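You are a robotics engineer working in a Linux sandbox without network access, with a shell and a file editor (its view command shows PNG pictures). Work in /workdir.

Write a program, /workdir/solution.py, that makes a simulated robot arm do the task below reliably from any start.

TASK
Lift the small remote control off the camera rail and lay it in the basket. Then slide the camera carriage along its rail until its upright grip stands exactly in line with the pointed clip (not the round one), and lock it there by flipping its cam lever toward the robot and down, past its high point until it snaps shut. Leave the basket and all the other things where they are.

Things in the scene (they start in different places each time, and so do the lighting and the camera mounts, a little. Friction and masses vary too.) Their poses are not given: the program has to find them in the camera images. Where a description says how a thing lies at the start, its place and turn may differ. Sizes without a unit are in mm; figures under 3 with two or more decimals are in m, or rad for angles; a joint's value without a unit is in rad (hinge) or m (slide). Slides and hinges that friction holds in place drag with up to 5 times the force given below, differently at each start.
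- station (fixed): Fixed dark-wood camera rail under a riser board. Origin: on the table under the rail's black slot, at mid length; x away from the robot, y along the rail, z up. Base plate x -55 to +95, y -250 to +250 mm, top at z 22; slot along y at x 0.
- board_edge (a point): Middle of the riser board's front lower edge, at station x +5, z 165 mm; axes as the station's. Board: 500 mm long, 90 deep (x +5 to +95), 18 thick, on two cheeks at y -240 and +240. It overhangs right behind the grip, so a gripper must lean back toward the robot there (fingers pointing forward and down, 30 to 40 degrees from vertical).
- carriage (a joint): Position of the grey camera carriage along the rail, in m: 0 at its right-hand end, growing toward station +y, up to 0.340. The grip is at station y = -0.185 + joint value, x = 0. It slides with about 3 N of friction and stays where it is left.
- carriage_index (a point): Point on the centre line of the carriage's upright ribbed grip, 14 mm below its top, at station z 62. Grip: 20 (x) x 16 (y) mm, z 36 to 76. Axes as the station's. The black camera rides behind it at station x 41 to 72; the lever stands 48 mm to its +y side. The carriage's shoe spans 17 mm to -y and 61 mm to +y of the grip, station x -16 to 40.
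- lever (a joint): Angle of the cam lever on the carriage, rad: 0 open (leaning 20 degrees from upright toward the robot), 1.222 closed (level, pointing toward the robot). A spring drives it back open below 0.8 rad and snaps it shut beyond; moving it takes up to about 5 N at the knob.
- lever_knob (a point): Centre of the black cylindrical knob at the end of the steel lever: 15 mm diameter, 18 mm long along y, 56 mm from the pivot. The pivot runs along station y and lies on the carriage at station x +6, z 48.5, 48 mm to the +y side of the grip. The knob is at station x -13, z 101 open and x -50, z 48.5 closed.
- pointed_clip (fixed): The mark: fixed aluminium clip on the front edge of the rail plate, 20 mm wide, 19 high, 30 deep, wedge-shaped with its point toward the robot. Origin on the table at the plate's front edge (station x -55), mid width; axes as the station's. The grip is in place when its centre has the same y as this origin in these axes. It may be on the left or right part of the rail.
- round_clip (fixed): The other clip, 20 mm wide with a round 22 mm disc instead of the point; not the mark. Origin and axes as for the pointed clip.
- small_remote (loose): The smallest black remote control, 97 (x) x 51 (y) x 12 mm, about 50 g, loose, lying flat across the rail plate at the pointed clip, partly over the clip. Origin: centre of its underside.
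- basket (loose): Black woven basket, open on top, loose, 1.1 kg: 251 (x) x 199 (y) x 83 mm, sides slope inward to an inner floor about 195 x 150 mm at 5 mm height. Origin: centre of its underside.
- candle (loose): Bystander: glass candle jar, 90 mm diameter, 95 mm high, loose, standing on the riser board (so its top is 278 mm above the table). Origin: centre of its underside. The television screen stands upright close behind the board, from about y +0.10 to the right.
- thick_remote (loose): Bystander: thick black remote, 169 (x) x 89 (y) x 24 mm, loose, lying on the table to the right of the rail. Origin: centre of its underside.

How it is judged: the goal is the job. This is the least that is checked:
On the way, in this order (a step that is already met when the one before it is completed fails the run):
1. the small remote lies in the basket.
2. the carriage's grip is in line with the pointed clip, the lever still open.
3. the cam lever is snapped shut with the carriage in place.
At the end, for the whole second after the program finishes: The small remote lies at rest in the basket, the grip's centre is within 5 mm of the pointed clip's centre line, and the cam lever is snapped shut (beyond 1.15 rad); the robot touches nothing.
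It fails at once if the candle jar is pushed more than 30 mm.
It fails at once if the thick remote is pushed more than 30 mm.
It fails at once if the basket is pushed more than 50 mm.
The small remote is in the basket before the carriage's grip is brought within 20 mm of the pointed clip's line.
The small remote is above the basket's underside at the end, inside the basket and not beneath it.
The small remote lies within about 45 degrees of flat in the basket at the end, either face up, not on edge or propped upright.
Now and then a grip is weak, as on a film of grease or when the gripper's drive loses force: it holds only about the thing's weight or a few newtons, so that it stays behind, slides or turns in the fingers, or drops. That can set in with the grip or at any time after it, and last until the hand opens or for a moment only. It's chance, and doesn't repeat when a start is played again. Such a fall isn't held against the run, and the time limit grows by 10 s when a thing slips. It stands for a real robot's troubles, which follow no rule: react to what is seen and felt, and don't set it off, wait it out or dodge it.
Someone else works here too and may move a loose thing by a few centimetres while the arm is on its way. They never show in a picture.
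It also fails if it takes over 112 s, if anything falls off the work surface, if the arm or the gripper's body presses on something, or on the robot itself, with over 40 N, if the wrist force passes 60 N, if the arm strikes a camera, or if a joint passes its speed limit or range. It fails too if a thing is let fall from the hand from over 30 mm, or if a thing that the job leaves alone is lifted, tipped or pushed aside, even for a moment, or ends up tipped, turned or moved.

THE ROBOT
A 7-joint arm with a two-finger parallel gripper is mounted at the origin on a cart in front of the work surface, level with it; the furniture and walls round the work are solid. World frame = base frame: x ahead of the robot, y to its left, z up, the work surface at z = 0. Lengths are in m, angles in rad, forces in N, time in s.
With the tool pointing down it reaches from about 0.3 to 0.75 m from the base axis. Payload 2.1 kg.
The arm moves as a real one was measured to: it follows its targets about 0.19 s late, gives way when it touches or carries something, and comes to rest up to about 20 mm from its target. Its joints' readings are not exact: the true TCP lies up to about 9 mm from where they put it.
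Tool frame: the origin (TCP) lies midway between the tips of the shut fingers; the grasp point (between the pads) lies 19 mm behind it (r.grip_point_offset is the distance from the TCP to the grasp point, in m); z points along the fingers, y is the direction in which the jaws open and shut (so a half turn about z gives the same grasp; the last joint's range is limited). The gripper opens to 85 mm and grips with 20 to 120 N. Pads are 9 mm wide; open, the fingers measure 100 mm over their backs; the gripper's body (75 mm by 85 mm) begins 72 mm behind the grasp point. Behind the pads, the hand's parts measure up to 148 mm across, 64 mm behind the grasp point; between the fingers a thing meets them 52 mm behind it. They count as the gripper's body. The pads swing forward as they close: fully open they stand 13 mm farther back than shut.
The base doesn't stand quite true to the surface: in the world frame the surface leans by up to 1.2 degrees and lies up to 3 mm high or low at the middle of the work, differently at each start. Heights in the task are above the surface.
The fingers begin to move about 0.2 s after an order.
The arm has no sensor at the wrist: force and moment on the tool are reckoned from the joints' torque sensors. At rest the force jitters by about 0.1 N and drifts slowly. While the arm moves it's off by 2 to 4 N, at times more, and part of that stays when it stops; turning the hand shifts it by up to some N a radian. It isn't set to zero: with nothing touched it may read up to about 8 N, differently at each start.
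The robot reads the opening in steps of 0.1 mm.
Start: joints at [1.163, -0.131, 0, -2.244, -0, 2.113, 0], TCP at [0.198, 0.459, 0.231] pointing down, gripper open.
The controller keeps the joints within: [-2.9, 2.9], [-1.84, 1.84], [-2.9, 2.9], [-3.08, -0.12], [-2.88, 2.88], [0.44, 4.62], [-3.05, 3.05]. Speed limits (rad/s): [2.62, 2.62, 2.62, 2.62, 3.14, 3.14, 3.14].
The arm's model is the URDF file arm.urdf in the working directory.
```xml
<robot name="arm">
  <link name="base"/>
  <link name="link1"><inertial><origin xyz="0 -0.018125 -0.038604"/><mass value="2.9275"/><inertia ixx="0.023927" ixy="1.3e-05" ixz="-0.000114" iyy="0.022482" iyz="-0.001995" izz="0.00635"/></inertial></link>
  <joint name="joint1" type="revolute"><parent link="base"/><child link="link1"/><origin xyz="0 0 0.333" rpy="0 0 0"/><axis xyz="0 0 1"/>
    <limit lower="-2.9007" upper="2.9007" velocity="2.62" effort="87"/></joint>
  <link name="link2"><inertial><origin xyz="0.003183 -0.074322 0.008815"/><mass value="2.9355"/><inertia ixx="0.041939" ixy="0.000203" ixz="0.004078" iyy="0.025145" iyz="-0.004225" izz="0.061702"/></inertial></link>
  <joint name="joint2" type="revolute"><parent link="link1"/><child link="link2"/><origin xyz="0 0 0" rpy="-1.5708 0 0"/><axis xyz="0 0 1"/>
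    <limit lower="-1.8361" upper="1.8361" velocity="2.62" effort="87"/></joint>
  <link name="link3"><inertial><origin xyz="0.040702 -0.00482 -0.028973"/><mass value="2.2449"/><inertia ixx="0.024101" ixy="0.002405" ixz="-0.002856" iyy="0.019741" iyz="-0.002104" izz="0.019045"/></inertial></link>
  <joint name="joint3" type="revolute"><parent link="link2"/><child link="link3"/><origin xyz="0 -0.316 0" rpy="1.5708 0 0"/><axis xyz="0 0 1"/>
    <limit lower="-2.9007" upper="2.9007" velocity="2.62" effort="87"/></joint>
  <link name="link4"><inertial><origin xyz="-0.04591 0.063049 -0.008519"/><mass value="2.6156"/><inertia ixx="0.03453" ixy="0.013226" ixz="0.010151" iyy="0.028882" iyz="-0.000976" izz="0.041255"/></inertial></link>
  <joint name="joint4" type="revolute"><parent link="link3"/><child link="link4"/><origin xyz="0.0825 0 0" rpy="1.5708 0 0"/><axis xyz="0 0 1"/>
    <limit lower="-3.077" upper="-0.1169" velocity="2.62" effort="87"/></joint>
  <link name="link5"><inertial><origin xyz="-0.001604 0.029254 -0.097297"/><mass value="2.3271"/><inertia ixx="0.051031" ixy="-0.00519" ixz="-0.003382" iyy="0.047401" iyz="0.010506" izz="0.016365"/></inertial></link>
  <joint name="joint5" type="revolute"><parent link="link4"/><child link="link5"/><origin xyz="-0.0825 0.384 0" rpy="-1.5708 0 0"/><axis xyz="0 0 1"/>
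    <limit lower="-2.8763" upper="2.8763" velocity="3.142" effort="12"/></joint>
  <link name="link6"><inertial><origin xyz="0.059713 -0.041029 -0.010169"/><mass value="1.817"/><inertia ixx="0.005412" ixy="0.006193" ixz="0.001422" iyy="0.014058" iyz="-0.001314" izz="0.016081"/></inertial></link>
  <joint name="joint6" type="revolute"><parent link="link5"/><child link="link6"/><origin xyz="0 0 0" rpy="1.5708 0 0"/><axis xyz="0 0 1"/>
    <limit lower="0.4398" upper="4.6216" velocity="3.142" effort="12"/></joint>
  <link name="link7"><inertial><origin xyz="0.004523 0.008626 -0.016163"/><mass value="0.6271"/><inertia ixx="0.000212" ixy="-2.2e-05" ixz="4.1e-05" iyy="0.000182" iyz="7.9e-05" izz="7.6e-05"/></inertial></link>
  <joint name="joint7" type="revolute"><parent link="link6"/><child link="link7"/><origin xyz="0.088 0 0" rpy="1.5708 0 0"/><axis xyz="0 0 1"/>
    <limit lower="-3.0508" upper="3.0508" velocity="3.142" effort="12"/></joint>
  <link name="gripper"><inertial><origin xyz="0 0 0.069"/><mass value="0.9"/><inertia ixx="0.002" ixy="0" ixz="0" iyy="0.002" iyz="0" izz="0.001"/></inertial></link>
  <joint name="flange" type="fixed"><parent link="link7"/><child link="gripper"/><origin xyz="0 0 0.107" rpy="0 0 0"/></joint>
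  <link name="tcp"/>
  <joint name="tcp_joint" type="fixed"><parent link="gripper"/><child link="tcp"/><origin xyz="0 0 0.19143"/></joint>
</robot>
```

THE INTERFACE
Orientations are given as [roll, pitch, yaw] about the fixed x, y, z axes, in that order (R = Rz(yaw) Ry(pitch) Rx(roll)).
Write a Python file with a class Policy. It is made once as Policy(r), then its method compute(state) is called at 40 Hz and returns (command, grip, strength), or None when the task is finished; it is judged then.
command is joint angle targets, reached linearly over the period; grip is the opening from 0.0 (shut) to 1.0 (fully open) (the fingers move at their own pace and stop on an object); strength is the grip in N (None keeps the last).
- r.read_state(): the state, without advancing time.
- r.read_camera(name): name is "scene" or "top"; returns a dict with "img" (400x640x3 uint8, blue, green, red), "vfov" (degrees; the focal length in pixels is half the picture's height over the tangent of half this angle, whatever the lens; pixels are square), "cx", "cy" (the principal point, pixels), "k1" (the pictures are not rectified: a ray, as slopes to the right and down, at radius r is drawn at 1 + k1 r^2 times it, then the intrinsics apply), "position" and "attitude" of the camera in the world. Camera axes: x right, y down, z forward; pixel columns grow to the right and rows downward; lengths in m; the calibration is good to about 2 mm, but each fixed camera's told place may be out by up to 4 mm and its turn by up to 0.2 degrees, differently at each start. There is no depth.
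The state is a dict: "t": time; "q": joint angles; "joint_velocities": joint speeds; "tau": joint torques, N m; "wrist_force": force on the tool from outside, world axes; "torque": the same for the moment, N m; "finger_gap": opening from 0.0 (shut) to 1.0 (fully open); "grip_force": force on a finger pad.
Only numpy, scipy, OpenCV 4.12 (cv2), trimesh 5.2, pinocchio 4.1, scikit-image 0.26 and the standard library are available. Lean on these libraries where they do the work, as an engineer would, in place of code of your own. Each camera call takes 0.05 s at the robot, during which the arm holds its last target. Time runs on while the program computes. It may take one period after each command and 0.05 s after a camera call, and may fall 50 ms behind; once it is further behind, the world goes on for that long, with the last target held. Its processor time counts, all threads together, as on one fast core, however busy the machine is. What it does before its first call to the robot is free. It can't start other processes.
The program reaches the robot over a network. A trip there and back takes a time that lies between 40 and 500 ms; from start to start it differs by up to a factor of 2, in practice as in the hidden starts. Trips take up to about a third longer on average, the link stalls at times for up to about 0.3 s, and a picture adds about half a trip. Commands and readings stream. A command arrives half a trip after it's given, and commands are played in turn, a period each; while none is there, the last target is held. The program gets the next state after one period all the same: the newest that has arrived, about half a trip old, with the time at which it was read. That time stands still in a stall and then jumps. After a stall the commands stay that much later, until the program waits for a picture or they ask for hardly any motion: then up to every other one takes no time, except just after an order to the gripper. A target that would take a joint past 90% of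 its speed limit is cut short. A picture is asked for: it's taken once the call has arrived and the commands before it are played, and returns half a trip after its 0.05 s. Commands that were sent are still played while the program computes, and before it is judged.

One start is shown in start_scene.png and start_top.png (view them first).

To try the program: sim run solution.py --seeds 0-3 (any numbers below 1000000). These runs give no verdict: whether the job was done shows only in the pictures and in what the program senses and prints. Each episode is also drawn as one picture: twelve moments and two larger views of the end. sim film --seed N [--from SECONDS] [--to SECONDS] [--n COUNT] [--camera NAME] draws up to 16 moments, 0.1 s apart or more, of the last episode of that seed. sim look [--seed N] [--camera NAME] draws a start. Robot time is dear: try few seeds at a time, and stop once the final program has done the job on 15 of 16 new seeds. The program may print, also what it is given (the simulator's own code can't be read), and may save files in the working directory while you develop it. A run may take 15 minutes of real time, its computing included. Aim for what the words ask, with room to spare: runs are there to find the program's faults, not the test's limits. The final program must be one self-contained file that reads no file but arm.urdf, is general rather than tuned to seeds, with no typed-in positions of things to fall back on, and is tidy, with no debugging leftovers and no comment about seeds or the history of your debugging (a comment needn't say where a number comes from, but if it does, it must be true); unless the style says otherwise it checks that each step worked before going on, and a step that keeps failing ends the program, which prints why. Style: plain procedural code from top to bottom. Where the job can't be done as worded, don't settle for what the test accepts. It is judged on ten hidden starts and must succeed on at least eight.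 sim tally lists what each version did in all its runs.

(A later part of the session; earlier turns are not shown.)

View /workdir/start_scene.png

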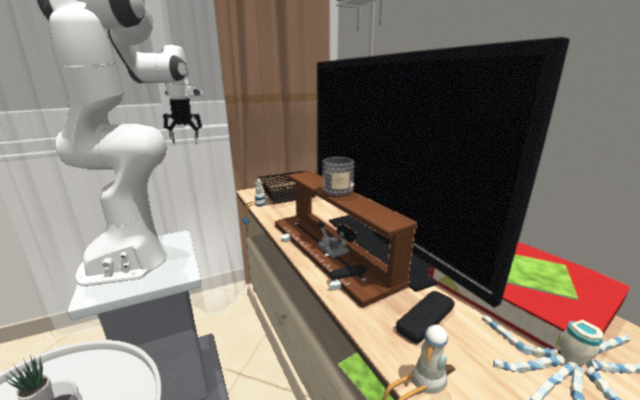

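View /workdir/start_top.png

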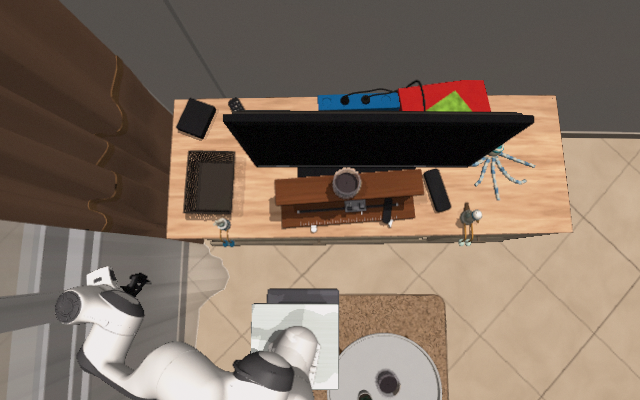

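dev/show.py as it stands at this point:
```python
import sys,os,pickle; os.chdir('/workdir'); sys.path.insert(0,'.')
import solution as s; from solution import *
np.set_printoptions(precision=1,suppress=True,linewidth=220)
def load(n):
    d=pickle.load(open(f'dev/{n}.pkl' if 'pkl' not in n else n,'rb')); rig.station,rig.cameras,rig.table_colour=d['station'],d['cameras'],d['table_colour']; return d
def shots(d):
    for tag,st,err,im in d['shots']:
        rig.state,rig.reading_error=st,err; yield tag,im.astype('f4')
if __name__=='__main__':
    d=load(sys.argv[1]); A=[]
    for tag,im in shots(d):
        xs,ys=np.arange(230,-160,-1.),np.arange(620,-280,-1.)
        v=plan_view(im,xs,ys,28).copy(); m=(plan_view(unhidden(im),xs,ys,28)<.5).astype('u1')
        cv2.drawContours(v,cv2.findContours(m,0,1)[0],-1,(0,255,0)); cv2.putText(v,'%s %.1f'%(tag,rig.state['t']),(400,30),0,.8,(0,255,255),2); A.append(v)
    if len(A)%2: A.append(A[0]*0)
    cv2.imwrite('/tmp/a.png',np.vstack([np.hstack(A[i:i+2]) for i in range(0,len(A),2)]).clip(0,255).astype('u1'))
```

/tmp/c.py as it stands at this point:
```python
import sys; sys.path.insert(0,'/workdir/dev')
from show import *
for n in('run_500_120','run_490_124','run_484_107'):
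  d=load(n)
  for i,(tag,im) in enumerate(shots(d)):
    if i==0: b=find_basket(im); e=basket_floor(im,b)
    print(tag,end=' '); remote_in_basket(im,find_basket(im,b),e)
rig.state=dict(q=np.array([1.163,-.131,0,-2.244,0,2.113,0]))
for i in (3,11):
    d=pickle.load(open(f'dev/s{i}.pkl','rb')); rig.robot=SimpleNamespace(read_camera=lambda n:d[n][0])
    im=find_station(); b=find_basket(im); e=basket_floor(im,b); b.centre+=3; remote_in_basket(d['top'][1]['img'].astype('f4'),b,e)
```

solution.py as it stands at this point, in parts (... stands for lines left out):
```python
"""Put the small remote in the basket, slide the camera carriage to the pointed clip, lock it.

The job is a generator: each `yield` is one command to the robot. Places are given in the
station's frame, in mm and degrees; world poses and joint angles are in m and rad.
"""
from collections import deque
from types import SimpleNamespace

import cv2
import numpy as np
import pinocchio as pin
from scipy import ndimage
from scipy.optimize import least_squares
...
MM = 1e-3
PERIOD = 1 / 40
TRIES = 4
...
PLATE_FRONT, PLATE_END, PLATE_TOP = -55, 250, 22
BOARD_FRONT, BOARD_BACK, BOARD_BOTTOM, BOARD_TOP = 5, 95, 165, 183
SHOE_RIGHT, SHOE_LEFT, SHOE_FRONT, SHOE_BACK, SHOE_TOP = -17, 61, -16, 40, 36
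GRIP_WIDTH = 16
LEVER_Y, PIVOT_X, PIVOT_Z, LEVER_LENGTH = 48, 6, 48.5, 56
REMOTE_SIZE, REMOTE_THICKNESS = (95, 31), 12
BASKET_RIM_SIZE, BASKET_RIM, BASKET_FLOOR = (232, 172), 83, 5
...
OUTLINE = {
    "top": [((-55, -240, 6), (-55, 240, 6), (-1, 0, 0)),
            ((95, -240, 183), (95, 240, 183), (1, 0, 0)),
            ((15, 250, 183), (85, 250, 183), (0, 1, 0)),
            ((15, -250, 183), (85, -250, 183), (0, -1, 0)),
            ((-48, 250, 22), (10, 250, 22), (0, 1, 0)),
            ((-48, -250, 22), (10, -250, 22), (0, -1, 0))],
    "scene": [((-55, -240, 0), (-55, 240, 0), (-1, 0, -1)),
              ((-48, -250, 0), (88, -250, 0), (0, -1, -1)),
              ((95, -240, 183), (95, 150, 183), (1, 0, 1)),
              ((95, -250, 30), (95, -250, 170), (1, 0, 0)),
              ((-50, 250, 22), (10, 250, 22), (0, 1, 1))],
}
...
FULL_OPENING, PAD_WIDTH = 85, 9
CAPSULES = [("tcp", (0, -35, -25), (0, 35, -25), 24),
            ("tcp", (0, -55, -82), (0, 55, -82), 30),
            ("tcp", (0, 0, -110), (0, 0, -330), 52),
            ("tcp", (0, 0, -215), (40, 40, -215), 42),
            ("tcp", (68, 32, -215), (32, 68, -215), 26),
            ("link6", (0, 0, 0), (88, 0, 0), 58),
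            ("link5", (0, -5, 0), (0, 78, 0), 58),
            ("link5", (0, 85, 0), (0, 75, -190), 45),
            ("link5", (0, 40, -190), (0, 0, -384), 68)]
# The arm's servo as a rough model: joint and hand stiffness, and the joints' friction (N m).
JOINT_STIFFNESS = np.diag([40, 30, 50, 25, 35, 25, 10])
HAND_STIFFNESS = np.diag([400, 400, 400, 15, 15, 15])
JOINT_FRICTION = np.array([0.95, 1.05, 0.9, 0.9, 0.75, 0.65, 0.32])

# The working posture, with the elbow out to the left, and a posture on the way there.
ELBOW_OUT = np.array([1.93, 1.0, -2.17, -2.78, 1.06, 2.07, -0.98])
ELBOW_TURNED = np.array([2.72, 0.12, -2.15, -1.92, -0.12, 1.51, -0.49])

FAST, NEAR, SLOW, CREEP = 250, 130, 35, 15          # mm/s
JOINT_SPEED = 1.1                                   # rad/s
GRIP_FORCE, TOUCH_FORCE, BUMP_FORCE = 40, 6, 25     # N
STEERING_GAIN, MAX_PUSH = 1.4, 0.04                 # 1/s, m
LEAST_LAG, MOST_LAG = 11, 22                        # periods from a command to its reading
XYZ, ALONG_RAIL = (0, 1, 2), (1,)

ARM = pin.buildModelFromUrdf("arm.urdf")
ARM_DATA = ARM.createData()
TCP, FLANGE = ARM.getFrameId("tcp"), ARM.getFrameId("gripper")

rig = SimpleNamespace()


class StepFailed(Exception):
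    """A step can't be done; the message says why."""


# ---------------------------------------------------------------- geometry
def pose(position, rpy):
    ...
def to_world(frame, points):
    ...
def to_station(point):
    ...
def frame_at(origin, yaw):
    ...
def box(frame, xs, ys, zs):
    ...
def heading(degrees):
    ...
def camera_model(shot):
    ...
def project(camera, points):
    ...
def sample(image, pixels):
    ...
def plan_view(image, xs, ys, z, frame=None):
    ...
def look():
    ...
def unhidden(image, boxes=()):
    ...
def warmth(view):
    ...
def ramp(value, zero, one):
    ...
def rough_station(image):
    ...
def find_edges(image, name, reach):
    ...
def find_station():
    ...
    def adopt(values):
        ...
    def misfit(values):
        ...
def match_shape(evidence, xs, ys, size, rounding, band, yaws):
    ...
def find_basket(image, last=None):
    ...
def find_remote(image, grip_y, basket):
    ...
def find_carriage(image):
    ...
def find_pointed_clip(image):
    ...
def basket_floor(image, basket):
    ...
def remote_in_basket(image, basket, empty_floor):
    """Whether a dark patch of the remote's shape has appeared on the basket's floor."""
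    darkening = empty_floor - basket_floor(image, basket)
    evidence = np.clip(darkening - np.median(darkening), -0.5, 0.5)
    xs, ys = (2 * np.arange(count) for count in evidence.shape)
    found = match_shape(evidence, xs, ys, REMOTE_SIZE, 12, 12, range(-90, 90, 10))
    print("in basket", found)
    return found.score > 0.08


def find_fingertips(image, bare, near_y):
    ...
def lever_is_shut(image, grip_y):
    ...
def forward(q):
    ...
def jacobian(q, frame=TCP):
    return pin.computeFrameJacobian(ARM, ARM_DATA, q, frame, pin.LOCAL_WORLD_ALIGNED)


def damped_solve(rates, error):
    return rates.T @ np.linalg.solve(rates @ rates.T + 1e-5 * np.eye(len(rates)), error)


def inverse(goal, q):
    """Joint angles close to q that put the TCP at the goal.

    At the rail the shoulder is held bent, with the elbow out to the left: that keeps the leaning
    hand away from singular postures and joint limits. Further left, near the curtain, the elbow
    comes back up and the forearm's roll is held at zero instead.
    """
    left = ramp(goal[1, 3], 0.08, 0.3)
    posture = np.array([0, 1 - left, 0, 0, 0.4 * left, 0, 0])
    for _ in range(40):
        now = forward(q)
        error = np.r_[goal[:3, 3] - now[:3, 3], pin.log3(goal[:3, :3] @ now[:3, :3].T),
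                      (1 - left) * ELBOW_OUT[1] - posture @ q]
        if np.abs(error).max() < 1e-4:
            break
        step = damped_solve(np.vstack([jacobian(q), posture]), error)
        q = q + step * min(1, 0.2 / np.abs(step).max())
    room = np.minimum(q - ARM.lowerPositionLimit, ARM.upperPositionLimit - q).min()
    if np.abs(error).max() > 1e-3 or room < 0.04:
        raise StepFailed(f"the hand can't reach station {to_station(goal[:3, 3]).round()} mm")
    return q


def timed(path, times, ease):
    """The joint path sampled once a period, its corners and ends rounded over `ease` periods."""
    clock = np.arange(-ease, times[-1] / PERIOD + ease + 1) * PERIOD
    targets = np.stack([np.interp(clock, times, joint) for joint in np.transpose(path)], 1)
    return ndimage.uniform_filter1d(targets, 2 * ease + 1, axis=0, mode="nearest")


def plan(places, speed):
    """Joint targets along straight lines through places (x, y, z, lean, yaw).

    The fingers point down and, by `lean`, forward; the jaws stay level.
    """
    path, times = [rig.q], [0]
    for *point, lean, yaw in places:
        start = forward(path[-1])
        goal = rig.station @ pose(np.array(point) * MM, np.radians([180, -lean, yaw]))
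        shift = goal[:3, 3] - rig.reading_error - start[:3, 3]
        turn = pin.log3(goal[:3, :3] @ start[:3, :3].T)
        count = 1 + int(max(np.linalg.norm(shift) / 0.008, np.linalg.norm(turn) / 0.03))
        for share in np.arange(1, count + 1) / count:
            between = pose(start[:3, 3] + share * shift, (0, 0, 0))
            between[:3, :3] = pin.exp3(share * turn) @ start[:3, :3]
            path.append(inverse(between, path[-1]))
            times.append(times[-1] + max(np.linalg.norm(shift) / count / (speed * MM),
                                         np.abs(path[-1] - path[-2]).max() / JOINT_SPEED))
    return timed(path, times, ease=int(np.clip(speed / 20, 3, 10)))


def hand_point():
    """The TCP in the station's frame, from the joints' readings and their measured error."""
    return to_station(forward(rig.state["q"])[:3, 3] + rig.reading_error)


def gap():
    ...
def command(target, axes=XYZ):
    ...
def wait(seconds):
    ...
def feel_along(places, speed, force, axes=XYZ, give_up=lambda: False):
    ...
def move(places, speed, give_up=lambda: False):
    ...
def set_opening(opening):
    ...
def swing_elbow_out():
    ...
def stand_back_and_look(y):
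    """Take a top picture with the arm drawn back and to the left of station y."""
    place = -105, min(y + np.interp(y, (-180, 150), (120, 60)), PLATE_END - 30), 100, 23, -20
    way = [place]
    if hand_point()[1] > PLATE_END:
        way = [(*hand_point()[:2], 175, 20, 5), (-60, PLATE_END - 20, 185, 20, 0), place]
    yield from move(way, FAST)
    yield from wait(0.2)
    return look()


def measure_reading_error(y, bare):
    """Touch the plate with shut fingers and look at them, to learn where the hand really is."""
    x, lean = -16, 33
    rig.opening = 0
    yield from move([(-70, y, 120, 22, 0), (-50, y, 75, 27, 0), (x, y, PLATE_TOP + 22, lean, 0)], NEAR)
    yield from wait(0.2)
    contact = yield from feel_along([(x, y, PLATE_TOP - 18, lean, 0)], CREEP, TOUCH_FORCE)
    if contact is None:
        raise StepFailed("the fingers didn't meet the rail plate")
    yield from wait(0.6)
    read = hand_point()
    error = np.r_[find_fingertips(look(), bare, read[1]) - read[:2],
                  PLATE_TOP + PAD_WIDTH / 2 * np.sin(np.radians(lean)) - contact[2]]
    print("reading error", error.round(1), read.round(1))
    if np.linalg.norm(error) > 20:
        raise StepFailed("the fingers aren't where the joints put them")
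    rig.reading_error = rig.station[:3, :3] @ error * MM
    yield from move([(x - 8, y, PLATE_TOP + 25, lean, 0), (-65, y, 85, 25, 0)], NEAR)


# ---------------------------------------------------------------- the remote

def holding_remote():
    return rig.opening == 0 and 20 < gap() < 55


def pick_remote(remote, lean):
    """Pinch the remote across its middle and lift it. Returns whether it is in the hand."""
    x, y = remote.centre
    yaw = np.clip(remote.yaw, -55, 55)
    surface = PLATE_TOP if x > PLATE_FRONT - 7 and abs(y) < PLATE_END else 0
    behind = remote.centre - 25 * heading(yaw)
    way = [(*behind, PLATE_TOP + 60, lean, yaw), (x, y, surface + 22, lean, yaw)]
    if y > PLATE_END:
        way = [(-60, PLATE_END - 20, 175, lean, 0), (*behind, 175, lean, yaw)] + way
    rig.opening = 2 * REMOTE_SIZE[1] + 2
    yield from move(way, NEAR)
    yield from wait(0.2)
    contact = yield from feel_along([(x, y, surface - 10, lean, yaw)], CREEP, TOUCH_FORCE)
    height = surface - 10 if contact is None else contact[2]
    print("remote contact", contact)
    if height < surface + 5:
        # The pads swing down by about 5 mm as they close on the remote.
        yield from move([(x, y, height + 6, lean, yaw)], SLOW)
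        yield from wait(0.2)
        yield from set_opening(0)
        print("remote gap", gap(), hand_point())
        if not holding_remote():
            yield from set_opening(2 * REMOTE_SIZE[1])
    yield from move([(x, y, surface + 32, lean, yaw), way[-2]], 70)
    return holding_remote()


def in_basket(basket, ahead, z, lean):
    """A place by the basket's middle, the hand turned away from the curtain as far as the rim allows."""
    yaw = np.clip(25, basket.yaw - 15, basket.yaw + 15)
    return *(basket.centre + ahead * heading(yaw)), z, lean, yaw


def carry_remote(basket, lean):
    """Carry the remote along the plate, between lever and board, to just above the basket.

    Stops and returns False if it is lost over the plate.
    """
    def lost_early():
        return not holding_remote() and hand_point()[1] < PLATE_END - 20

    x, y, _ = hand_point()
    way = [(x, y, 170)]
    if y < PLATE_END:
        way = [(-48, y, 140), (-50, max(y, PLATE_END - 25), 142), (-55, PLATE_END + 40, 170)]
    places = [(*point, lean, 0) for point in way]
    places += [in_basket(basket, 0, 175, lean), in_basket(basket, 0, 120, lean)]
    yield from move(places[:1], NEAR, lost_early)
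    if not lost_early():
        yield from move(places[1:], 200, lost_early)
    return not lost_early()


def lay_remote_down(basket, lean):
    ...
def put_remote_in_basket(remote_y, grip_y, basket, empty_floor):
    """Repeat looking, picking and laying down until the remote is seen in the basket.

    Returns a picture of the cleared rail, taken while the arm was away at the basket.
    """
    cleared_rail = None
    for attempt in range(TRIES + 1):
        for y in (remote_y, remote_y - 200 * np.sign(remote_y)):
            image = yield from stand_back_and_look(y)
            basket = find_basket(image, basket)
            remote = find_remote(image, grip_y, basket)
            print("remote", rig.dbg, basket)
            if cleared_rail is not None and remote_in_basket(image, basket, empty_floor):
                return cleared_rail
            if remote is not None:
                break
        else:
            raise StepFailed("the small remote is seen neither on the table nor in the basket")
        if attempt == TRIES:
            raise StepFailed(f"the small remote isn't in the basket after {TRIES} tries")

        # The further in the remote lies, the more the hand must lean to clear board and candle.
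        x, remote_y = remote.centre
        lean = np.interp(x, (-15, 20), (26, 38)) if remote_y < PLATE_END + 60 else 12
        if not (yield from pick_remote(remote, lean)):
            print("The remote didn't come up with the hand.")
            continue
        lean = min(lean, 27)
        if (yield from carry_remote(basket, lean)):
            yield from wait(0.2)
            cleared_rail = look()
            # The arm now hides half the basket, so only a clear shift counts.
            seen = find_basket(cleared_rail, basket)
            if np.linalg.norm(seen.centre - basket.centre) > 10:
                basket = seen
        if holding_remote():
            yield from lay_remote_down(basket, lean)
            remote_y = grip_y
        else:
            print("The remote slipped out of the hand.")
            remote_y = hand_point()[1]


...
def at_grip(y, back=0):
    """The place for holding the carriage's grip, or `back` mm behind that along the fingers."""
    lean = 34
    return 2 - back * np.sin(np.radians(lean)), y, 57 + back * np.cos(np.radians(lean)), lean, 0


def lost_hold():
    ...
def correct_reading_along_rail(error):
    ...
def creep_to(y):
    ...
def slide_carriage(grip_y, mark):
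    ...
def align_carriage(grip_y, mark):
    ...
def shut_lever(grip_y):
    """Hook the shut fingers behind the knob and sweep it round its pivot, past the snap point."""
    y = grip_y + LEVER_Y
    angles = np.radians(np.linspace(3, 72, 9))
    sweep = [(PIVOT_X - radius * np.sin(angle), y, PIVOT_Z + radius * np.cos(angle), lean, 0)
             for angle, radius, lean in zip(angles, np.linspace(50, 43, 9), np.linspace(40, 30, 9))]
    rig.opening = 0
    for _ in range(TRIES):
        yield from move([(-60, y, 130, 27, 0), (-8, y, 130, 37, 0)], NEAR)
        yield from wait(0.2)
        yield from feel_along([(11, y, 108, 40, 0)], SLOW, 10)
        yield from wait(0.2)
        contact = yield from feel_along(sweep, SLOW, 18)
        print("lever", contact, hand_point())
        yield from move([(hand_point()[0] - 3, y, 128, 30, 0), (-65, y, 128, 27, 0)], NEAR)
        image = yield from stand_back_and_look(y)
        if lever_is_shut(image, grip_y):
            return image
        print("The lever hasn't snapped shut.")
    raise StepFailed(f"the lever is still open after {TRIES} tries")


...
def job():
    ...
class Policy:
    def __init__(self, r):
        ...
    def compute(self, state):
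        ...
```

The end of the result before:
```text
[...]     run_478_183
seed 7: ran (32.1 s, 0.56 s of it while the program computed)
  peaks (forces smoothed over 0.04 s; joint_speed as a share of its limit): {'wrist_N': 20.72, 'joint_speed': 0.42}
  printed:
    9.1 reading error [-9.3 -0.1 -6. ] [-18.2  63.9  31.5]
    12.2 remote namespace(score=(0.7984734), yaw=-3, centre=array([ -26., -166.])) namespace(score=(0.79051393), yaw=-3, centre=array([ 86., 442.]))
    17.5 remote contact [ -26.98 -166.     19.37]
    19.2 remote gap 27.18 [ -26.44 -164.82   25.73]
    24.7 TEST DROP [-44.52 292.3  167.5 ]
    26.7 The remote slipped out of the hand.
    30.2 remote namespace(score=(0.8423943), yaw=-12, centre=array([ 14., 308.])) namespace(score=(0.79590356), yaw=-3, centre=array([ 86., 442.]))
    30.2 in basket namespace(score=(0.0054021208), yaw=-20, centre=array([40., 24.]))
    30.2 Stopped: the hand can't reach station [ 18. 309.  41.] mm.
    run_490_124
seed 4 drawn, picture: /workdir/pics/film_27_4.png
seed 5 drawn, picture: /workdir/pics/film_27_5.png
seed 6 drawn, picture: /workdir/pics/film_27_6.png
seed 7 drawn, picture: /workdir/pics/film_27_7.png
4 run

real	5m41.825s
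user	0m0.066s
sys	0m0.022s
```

```bash
cd /workdir; python3 - <<'E'
s=open('solution.py').read()
def rep(a,b,n=1):
    global s
    assert s.count(a)>=1,a
    s=s.replace(a,b)
a=s.index('def inverse('); b=s.index('    for _ in range(40):')
s=s[:a]+'''def elbow_rise(q):
    """The `rise` of `inverse` that these joint angles satisfy."""
    lifted = max(ELBOW_OUT[1] - q[1], 0)
    return min(lifted / (lifted + ROLL_WEIGHT * abs(q[4]) + 1e-9), 1)


def inverse(goal, q, rise):
    """Joint angles close to q that put the TCP at the goal.

    With rise 0 the shoulder is held bent, the elbow out to the left: at the rail that keeps the
    leaning hand away from singular postures and joint limits. With rise 1 the forearm's roll is
    held at zero instead, which brings the elbow up and the wrist away from the curtain.
    """
    posture = np.array([0, 1 - rise, 0, 0, ROLL_WEIGHT * rise, 0, 0])
'''+s[b:]
rep("(1 - left) * ELBOW_OUT[1]","(1 - rise) * ELBOW_OUT[1]")
rep("-0.12, 1.51, -0.49])\n","-0.12, 1.51, -0.49])\nROLL_WEIGHT = 0.4\n")
a=s.index('def plan('); b=s.index('def hand_point')
s=s[:a]+'''def plan(places, speed):
    """Joint targets along straight lines through the places."""
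    path, times, rise = [rig.q], [0], elbow_rise(rig.q)
    for place in places:
        start = forward(path[-1])
        goal = rig.station @ pose(np.array(place[:3]) * MM, np.radians([180, -place.lean, place.yaw]))
        shift = goal[:3, 3] - rig.reading_error - start[:3, 3]
        turn = pin.log3(goal[:3, :3] @ start[:3, :3].T)
        count = 1 + int(max(np.linalg.norm(shift) / 0.008, np.linalg.norm(turn) / 0.03,
                            abs(place.rise - rise) / 0.03))
        for share in np.arange(1, count + 1) / count:
            between = pose(start[:3, 3] + share * shift, (0, 0, 0))
            between[:3, :3] = pin.exp3(share * turn) @ start[:3, :3]
            path.append(inverse(between, path[-1], rise + share * (place.rise - rise)))
            times.append(times[-1] + max(np.linalg.norm(shift) / count / (speed * MM),
                                         np.abs(path[-1] - path[-2]).max() / JOINT_SPEED))
        rise = place.rise
    return timed(path, times, ease=int(np.clip(speed / 20, 3, 10)))


'''+s[b:]
rep("from collections import deque","from collections import deque, namedtuple")
rep("rig = SimpleNamespace()\n",'''# A place for the TCP. The jaws are level; the fingers point down and, by `lean`, towards `yaw`.
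Place = namedtuple("Place", "x y z lean yaw rise", defaults=(0, 0))

# What is known about the robot, the cameras and the station; filled in by Policy and find_station.
rig = SimpleNamespace()
''')
rep("place = -105, min(y + np.interp(y, (-180, 150), (120, 60)), PLATE_END - 30), 100, 23, -20\n    way = [place]","way = [Place(-105, min(y + np.interp(y, (-180, 150), (120, 60)), PLATE_END - 30), 100, 23, -20)]")
rep("way = [(*hand_point()[:2], 175, 20, 5), (-60, PLATE_END - 20, 185, 20, 0), place]","way = [Place(*hand_point()[:2], 175, 20, 15, elbow_rise(rig.q)),\n               Place(-60, PLATE_END - 20, 185, 20)] + way")
rep("[(-70, y, 120, 22, 0), (-50, y, 75, 27, 0), (x, y, PLATE_TOP + 22, lean, 0)], NEAR)","[Place(-70, y, 120, 22), Place(-50, y, 75, 27), Place(x, y, PLATE_TOP + 22, lean)], NEAR)")
rep("[(x, y, PLATE_TOP - 18, lean, 0)]","[Place(x, y, PLATE_TOP - 18, lean)]")
rep("[(x - 8, y, PLATE_TOP + 25, lean, 0), (-65, y, 85, 25, 0)]","[Place(x - 8, y, PLATE_TOP + 25, lean), Place(-65, y, 85, 25)]")
a=s.index('def pick_remote'); b=s.index('def in_basket')
s=s[:a]+'''def pick_remote(remote, lean):
    """Pinch the remote across its middle and lift it. Returns whether it is in the hand."""
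    x, y = remote.centre
    surface = PLATE_TOP if x > PLATE_FRONT - 7 and abs(y) < PLATE_END else 0
    grasp = Place(x, y, surface, lean, np.clip(remote.yaw, -55, 55))
    above = Place(*(remote.centre - 25 * heading(grasp.yaw)), PLATE_TOP + 60, lean, grasp.yaw)
    way = [above, grasp._replace(z=surface + 22)]
    if y > PLATE_END:
        way = [Place(-60, PLATE_END - 20, 175, 20), above._replace(z=175)] + way
    rig.opening = 2 * REMOTE_SIZE[1] + 2
    yield from move(way, NEAR)
    yield from wait(0.2)
    contact = yield from feel_along([grasp._replace(z=surface - 10)], CREEP, TOUCH_FORCE)
    height = surface - 10 if contact is None else contact[2]
    print("remote contact", contact)
    if height < surface + 5:
        # The fingers are down beside the remote. Their pads swing 5 mm lower as they close.
        yield from move([grasp._replace(z=height + 6)], SLOW)
        yield from wait(0.2)
        yield from set_opening(0)
        print("remote gap", gap(), hand_point())
        if not holding_remote():
            yield from set_opening(2 * REMOTE_SIZE[1])
    yield from move([grasp._replace(z=surface + 32), above], 70)
    return holding_remote()


'''+s[b:]
rep("return *(basket.centre + ahead * heading(yaw)), z, lean, yaw","return Place(*(basket.centre + ahead * heading(yaw)), z, lean, yaw, rise=1)")
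rep("places = [(*point, lean, 0) for point in way]","places = [Place(*point, lean) for point in way]")
rep("return 2 - back * np.sin(np.radians(lean)), y, 57 + back * np.cos(np.radians(lean)), lean, 0","return Place(2 - back * np.sin(np.radians(lean)), y, 57 + back * np.cos(np.radians(lean)), lean)")
rep("[(PIVOT_X - radius * np.sin(angle), y, PIVOT_Z + radius * np.cos(angle), lean, 0)","[Place(PIVOT_X - radius * np.sin(angle), y, PIVOT_Z + radius * np.cos(angle), lean)")
rep("[(-60, y, 130, 27, 0), (-8, y, 130, 37, 0)]","[Place(-60, y, 130, 27), Place(-8, y, 130, 37)]")
rep("[(11, y, 108, 40, 0)]","[Place(11, y, 108, 40)]")
rep("[(hand_point()[0] - 3, y, 128, 30, 0), (-65, y, 128, 27, 0)]","[Place(hand_point()[0] - 3, y, 128, 30), Place(-65, y, 128, 27)]")
rep('''            if cleared_rail is not None and remote_in_basket(image, basket, empty_floor):''','''            may_be_in = laid_down or (cleared_rail is not None and remote is None)
            if may_be_in and remote_in_basket(image, basket, empty_floor):''')
rep("    cleared_rail = None\n","    cleared_rail, laid_down = None, False\n")
rep('''        if holding_remote():
            yield from lay_remote_down''','''        laid_down = holding_remote()
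        if laid_down:
            yield from lay_remote_down''')
rep("found.score > 0.08","found.score > 0.06")
rep("lean = np.interp(x, (-15, 20), (26, 38)) if remote_y < PLATE_END + 60 else 12","lean = np.interp(x, (-15, 20), (26, 38)) if remote_y < PLATE_END + 80 else 12")
open('solution.py','w').write(s)
E
cat > dev/mc8.py <<'E'
import sys,os; os.chdir('/workdir'); sys.path.insert(0,'.')
import solution as s; from solution import *
import multiprocessing as mp
np.set_printoptions(precision=2,suppress=True,linewidth=200); s.print=lambda *a:None
def cap(j,a,b,r): return j,np.linspace(a,b,8),r
BASE=[cap(1,(0,0,-.333),(0,0,-.05),.06),cap(2,(0,0,-.07),(0,0,.07),.06),cap(3,(0,0,-.22),(0,0,-.07),.06)]
TIP=[cap(5,(0,0,-.25),(0,0,-.21),.06),cap(5,(0,.08,-.2),(0,.08,-.06),.03),cap(6,(0,0,-.075),(0,0,.01),.052),cap(7,(0,0,-.05),(0,0,.16),.046),cap(7,(.06,.03,.083),(.03,.06,.083),.027)]
def clear(q):
    forward(q); P=lambda c:c[1]@ARM_DATA.oMi[c[0]].rotation.T+ARM_DATA.oMi[c[0]].translation
    d=min(np.linalg.norm(P(a)[:,None]-P(b)[None],axis=-1).min()-a[2]-b[2] for a in BASE for b in TIP)
    T=np.vstack([np.c_[P(b),np.full(8,b[2])] for b in TIP])
    cur=(np.hypot((.39-T[:,0]).clip(0),(.465-T[:,1]).clip(0))-T[:,3]).min()
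    S=to_station(T[:,:3])*MM; cand=(np.linalg.norm([(.005-S[:,0]).clip(0),(abs(S[:,1])-.2).clip(0),(S[:,2]-.278).clip(0)],axis=0)-T[:,3]).min()
    return d,cur,cand,np.minimum(q-ARM.lowerPositionLimit,ARM.upperPositionLimit-q).min()
def fake(places,speed,force=0,axes=0,give_up=0):
    p=plan(places,speed); rig.q=p[-1]; rig.state=dict(q=rig.q,finger_gap=rig.gap/85); rig.Q.append(p[::5]); rig.T+=len(p)/40
    return hand_point()+[0,0,7] if speed==CREEP and force==TOUCH_FORCE else None
    yield
def nop(*a):
    return
    yield
s.feel_along=fake; s.wait=s.set_opening=s.creep_to=nop; s.look=lambda:None; s.lever_is_shut=lambda *a:True; s.holding_remote=lambda:True
def one(a):
    mode,k=a; g=np.random.default_rng(k); U=g.uniform
    rig.station=pose([U(.47,.515),U(-.19,-.08),0],[0,0,np.radians(U(-5,5))]); rig.reading_error=np.array([U(-.013,0),U(-.005,.005),U(-.008,0)]); rig.push=np.zeros(3);rig.drag=np.zeros(7)
    rig.q=ELBOW_OUT; rig.state=dict(q=rig.q); rig.Q=[]; rig.T=0; rig.gap=14.3
    gy=U(-62,-15); mark=U(120,145) if g.random()<.5 else U(-180,-145)
    r={'n':(U(-45,5),mark+U(-40,40),U(-40,15)),'plate':(U(-85,-20),U(-200,250),U(-90,90)),'table':(U(-70,80),U(255,370),U(-90,90))}[mode]
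    r=SimpleNamespace(centre=np.array(r[:2]),yaw=r[2]); b=SimpleNamespace(centre=to_station(np.array([U(.56,.67),U(.27,.39),0]))[:2],yaw=U(-12,20))
    lean=np.interp(r.centre[0],(-15,20),(26,38)) if r.centre[1]<330 else 12
    try:
        for n,st in enumerate([stand_back_and_look(r.centre[1]),pick_remote(r,lean),carry_remote(b,min(lean,27)),lay_remote_down(b,min(lean,27)),stand_back_and_look(gy),slide_carriage(gy,mark),stand_back_and_look(mark+20),shut_lever(mark)]): list(st)
    except StepFailed as e: return (k,n,str(e)[-24:],r.centre.round(),round(r.yaw))
    C=np.array([clear(q) for q in np.vstack(rig.Q)]); return np.r_[C.min(0),rig.T]
with mp.Pool(4) as p:
  for mode in('n','plate','table'):
    R=p.map(one,[(mode,k) for k in range(100)]); ok=np.array([r for r in R if not isinstance(r,tuple)])
    print(mode,len(ok),'self,curtain,candle,limit,time min',(ok.min(0)*[1e3,1e3,1e3,1,1]),'p10',np.percentile(ok,10,axis=0)*[1e3,1e3,1e3,1,1],'tmax',ok[:,4].max()); [print('  ',r) for r in [r for r in R if isinstance(r,tuple)][:8]]
E
OMP_NUM_THREADS=1 python3 dev/mc8.py
cat > /tmp/c.py <<'E'
import sys,glob; sys.path.insert(0,'/workdir/dev')
from show import *
for n in sorted(glob.glob('dev/run_*.pkl')):
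  d=load(n); out=[]
  for i,(tag,im) in enumerate(shots(d)):
    if i==0 or 'run_500_120' in n: continue
    try: g=find_carriage(im)
    except StepFailed: continue
    ys=g+np.arange(-8,8.1,.5); v=plan_view(im,np.arange(-29,-21),ys,26).mean(0)[:,0]; w=(v-np.median(v)).clip(0)**2
    o='%.0f:%+.1f'%(g,np.average(ys,weights=w)-g)
    if o not in out: out.append(o)
  print(n,out)
E
python3 /tmp/c.py
```

```text
n 100 self,curtain,candle,limit,time min [ 36.4   30.07 -24.43   0.07  36.2 ] p10 [52.27 47.62  4.3   0.12 37.  ] tmax 39.39999999999999
plate 100 self,curtain,candle,limit,time min [ 36.04  29.11 -23.79   0.06  35.85] p10 [49.98 47.63  2.74  0.11 36.94] tmax 40.52499999999999
table 100 self,curtain,candle,limit,time min [ 38.97   5.8  -46.     0.08  36.82] p10 [ 51.57  31.77 -14.6    0.12  37.88] tmax 40.624999999999986
dev/run_478_183.pkl ['-40:-0.9', '-40:-0.8', '132:-0.3', '135:+0.2', '135:+0.4']
dev/run_484_107.pkl ['-40:+0.1', '-40:+0.0', '125:-0.2', '125:-0.0']
dev/run_488_147.pkl ['-28:-0.8', '-174:-0.5', '-175:-0.4', '-175:-0.0']
dev/run_488_84.pkl ['-16:+0.3', '-16:+0.2', '-177:-0.3', '-177:+0.2']
dev/run_490_124.pkl ['-37:+0.5']
dev/run_490_149.pkl ['-56:-0.5', '-56:-0.4', '-159:+0.3', '-160:+0.4', '-160:+1.0']
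dev/run_497_139.pkl ['-60:+0.7', '125:+0.2', '125:+0.3']
dev/run_500_120.pkl []
dev/run_504_137.pkl ['-50:-0.7', '-163:+1.4', '-163:+1.5']
```

```bash
cd /workdir; cat > dev/mc9.py <<'E'
src=open('/workdir/dev/mc8.py').read()
src=src[:src.index('with mp.Pool')]
exec(src)
def detail(a):
    r=one(a); best=[]
    for Q in rig.Q:
      for q in Q:
        forward(q); T=np.vstack([np.c_[b[1]@ARM_DATA.oMi[b[0]].rotation.T+ARM_DATA.oMi[b[0]].translation,np.full(8,b[2])] for b in TIP]); S=to_station(T[:,:3])*MM
        d=np.linalg.norm([(.005-S[:,0]).clip(0),(abs(S[:,1])-.2).clip(0),(S[:,2]-.278).clip(0)],axis=0)-T[:,3]; i=d.argmin(); F=forward(q)
        best.append((round(d[i]*1e3),int(i//8),(S[i]*1e3).round().tolist(),to_station(F[:3,3]+rig.reading_error).round().tolist(),round(np.degrees(np.arccos(-F[2,2]))),round(np.degrees(np.arctan2(F[1,2],F[0,2])))))
    return min(best)
with mp.Pool(4) as p:
    R=sorted(p.map(detail,[('n',k) for k in range(60)]))
    for r in R[:12]+R[12::6]: print(r)
E
OMP_NUM_THREADS=1 python3 dev/mc9.py
```

```text
(-24, 2, [-23.0, 43.0, 274.0], [2.0, -136.0, 12.0], 32, -44)
(-17, 2, [-23.0, -46.0, 300.0], [-19.0, -194.0, 12.0], 26, -33)
(-13, 2, [-32.0, -12.0, 290.0], [-17.0, -170.0, 12.0], 26, -41)
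(-9, 2, [-35.0, 10.0, 296.0], [-16.0, -144.0, 13.0], 26, -34)
(-7, 2, [-37.0, -32.0, 295.0], [-23.0, -180.0, 12.0], 26, -35)
(-1, 2, [-39.0, 21.0, 303.0], [0.0, -127.0, 12.0], 31, -27)
(4, 2, [-47.0, -40.0, 297.0], [-34.0, -185.0, 12.0], 26, -35)
(4, 2, [-45.0, -37.0, 304.0], [-22.0, -168.0, 12.0], 26, -22)
(7, 2, [-45.0, -19.0, 309.0], [3.0, -139.0, 12.0], 32, -18)
(10, 2, [-51.0, -30.0, 305.0], [-7.0, -162.0, 12.0], 29, -25)
(10, 3, [-51.0, 138.0, 135.0], [-8.0, 104.0, 12.0], 28, -30)
(11, 3, [-52.0, 152.0, 131.0], [2.0, 120.0, 12.0], 32, -34)
(12, 3, [-53.0, 172.0, 133.0], [5.0, 133.0, 12.0], 33, -27)
(17, 3, [-58.0, 145.0, 136.0], [4.0, 154.0, 12.0], 32, 5)
(22, 3, [-63.0, -177.0, 136.0], [2.0, -182.0, 12.0], 32, -5)
(23, 3, [-64.0, -167.0, 177.0], [2.0, -162.0, 57.0], 34, 0)
(25, 2, [-58.0, -99.0, 322.0], [-28.0, -195.0, 12.0], 26, -10)
(26, 3, [-67.0, -151.0, 177.0], [2.0, -154.0, 57.0], 34, 1)
(29, 3, [-70.0, -36.0, 176.0], [2.0, -39.0, 57.0], 34, 3)
(31, 3, [-72.0, -14.0, 176.0], [2.0, -16.0, 57.0], 34, -4)
```

```bash
cd /workdir; cat > dev/mc10.py <<'E'
src=open('/workdir/dev/mc8.py').read(); exec(src[:src.index('with mp.Pool')])
def cl(q):
    forward(q); T=np.vstack([np.c_[b[1]@ARM_DATA.oMi[b[0]].rotation.T+ARM_DATA.oMi[b[0]].translation,np.full(8,b[2])] for b in TIP[:3]+TIP[4:]]); S=to_station(T[:,:3])*MM
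    return (np.linalg.norm([(.005-S[:,0]).clip(0),(abs(S[:,1])-.2).clip(0),(S[:,2]-.278).clip(0)],axis=0)-T[:,3]).min()*1e3
rig.reading_error=np.zeros(3)
for x,y,w in((-10,-150,-40),(-10,-190,-30),(-10,-190,-15),(-10,-190,5),(-10,-50,-30),(-10,130,-35),(-10,130,0)):
  print(x,y,w)
  for lean in(26,33,40):
    row=[]
    for q2,rise in((1.4,0),(1.,0),(.75,0),(1,.25),(1,.5),(1,.75),(1,1)):
      c=[]
      for sx,sy in((.475,-.19),(.515,-.19),(.475,-.08),(.515,-.08)):
        rig.station=pose([sx,sy,0],[0,0,0]); rig.q=np.array([1.93, 1.0, -2.17, -2.78, 1.06, 2.07, -0.98]); s.ELBOW_OUT[1]=q2
        try: p=plan([Place(-105,y+100,100,23,-20),Place(x-25,y+10,82,lean,w,rise),Place(x,y,22,lean,w,rise)],130); c.append([min(cl(q) for q in p[-25::4]),np.abs(np.diff(p[-22:],axis=0)).sum(0).max()])
        except StepFailed: c.append([-99,9])
      row.append('%4.0f/%.1f'%(np.min(c,0)[0],np.max(c,0)[1]))
    print('   ',lean,row)
E
OMP_NUM_THREADS=1 python3 dev/mc10.py
```

```text
-10 -150 -40
    26 [' -14/0.1', ' -17/0.2', ' -18/0.2', ' -18/0.2', ' -99/9.0', '  36/0.4', '  38/0.4']
    33 ['   2/0.1', '  -6/0.2', '  -6/0.2', '  -6/0.3', ' -99/9.0', ' -99/9.0', ' -99/9.0']
    40 ['  19/0.1', '  12/0.2', '  17/0.3', ' -99/9.0', ' -99/9.0', ' -99/9.0', ' -99/9.0']
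-10 -190 -30
    26 ['   0/0.1', '  -2/0.2', '  -2/0.2', '  -2/0.2', ' -99/9.0', '  38/0.2', ' -99/9.0']
    33 ['  19/0.1', '  15/0.2', '  15/0.2', '  15/0.3', ' -99/9.0', ' -99/9.0', ' -99/9.0']
    40 ['  40/0.1', '  38/0.2', '  39/0.2', '  42/0.3', ' -99/9.0', ' -99/9.0', ' -99/9.0']
-10 -190 -15
    26 ['  19/0.1', '  17/0.2', '  17/0.2', '  17/0.2', '  16/0.4', '  35/0.3', ' -99/9.0']
    33 ['  42/0.1', '  39/0.2', '  38/0.2', '  38/0.2', ' -99/9.0', ' -99/9.0', ' -99/9.0']
    40 ['  68/0.1', '  65/0.2', '  65/0.2', '  65/0.2', ' -99/9.0', ' -99/9.0', ' -99/9.0']
-10 -190 5
    26 ['  31/0.1', '  30/0.2', '  30/0.2', '  30/0.2', '  30/0.4', '  31/0.3', ' -99/9.0']
    33 ['  56/0.1', '  53/0.2', '  52/0.2', '  52/0.2', '  49/0.4', ' -99/9.0', ' -99/9.0']
    40 ['  72/0.1', '  79/0.2', '  78/0.2', '  78/0.2', ' -99/9.0', ' -99/9.0', ' -99/9.0']
-10 -50 -30
    26 ['  10/0.1', '   2/0.2', '  -1/0.3', '  -1/0.3', ' -99/9.0', '  38/0.4', '  38/0.4']
    33 ['  29/0.1', '  18/0.2', '  15/0.3', '  15/0.3', ' -99/9.0', ' -99/9.0', ' -99/9.0']
    40 ['  50/0.1', '  38/0.2', '  38/0.3', ' -99/9.0', ' -99/9.0', ' -99/9.0', ' -99/9.0']
-10 130 -35
    26 ['  38/0.1', '  38/0.2', '  38/0.3', '  38/0.3', ' -99/9.0', '  38/0.4', '  38/0.4']
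    33 ['  60/0.1', '  60/0.2', '  60/0.4', '  60/0.4', ' -99/9.0', '  60/0.4', '  60/0.4']
    40 ['  81/0.2', '  81/0.3', ' -99/9.0', ' -99/9.0', ' -99/9.0', ' -99/9.0', ' -99/9.0']
-10 130 0
    26 ['  29/0.1', '  29/0.2', '  29/0.3', '  29/0.3', ' -99/9.0', ' -99/9.0', ' -99/9.0']
    33 ['  55/0.1', '  55/0.2', '  55/0.3', '  55/0.3', ' -99/9.0', ' -99/9.0', ' -99/9.0']
    40 ['  81/0.2', '  81/0.2', '  81/0.3', '  79/0.3', ' -99/9.0', ' -99/9.0', ' -99/9.0']
```

```bash
cd /workdir; python3 - <<'E'
s=open('solution.py').read()
def rep(a,b,n=1):
    global s
    assert s.count(a)>=1,a
    s=s.replace(a,b)
rep('''        # The further in the remote lies, the more the hand must lean to clear board and candle.
        x, remote_y = remote.centre
        lean = np.interp(x, (-15, 20), (26, 38)) if remote_y < PLATE_END + 80 else 12
''','''        remote_y, lean = remote.centre[1], lean_for(remote)
''')
rep('''def pick_remote(''','''def lean_for(remote):
    """How far the hand must lean back when it takes the remote.

    At the rail, the further in the remote lies and the more it is turned to the right, the more
    lean it takes to keep the wrist clear of the candle.
    """
    x, y = remote.centre
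    if y > PLATE_END + 80:
        return 12
    return max(np.interp(x, (-20, 15), (28, 40)), np.interp(remote.yaw, (-27, -3), (40, 28)))


def pick_remote(''')
rep("np.clip(remote.yaw, -55, 55)","np.clip(remote.yaw, -32, 55)")
rep("lean = min(lean, 27)","lean = min(lean, 28)")
open('solution.py','w').write(s)
E
sed -i 's/lean=np.interp(r.centre.*/lean=lean_for(r)/; s/min(lean,27)/min(lean,28)/g; s/S=to_station(T\[:,:3\])\*MM; cand=/T=T[np.r_[:24,32:40]]; S=to_station(T[:,:3])*MM; cand=/' dev/mc8.py; OMP_NUM_THREADS=1 python3 dev/mc8.py
sed -i "s/holding_remote() and hand_point/holding_remote() and st['t']>15 and hand_point/" dev/drop.py
```

```text
n 100 self,curtain,candle,limit,time min [36.4  31.12  7.68  0.07 36.27] p10 [52.27 48.05 34.    0.12 37.  ] tmax 39.449999999999996
plate 100 self,curtain,candle,limit,time min [ 36.04  31.11 -19.05   0.06  35.98] p10 [48.4  48.05 16.04  0.11 36.87] tmax 40.525
table 100 self,curtain,candle,limit,time min [ 38.97  16.72 -27.     0.08  36.9 ] p10 [ 51.57  44.03 -12.98   0.12  37.8 ] tmax 40.749999999999986
```

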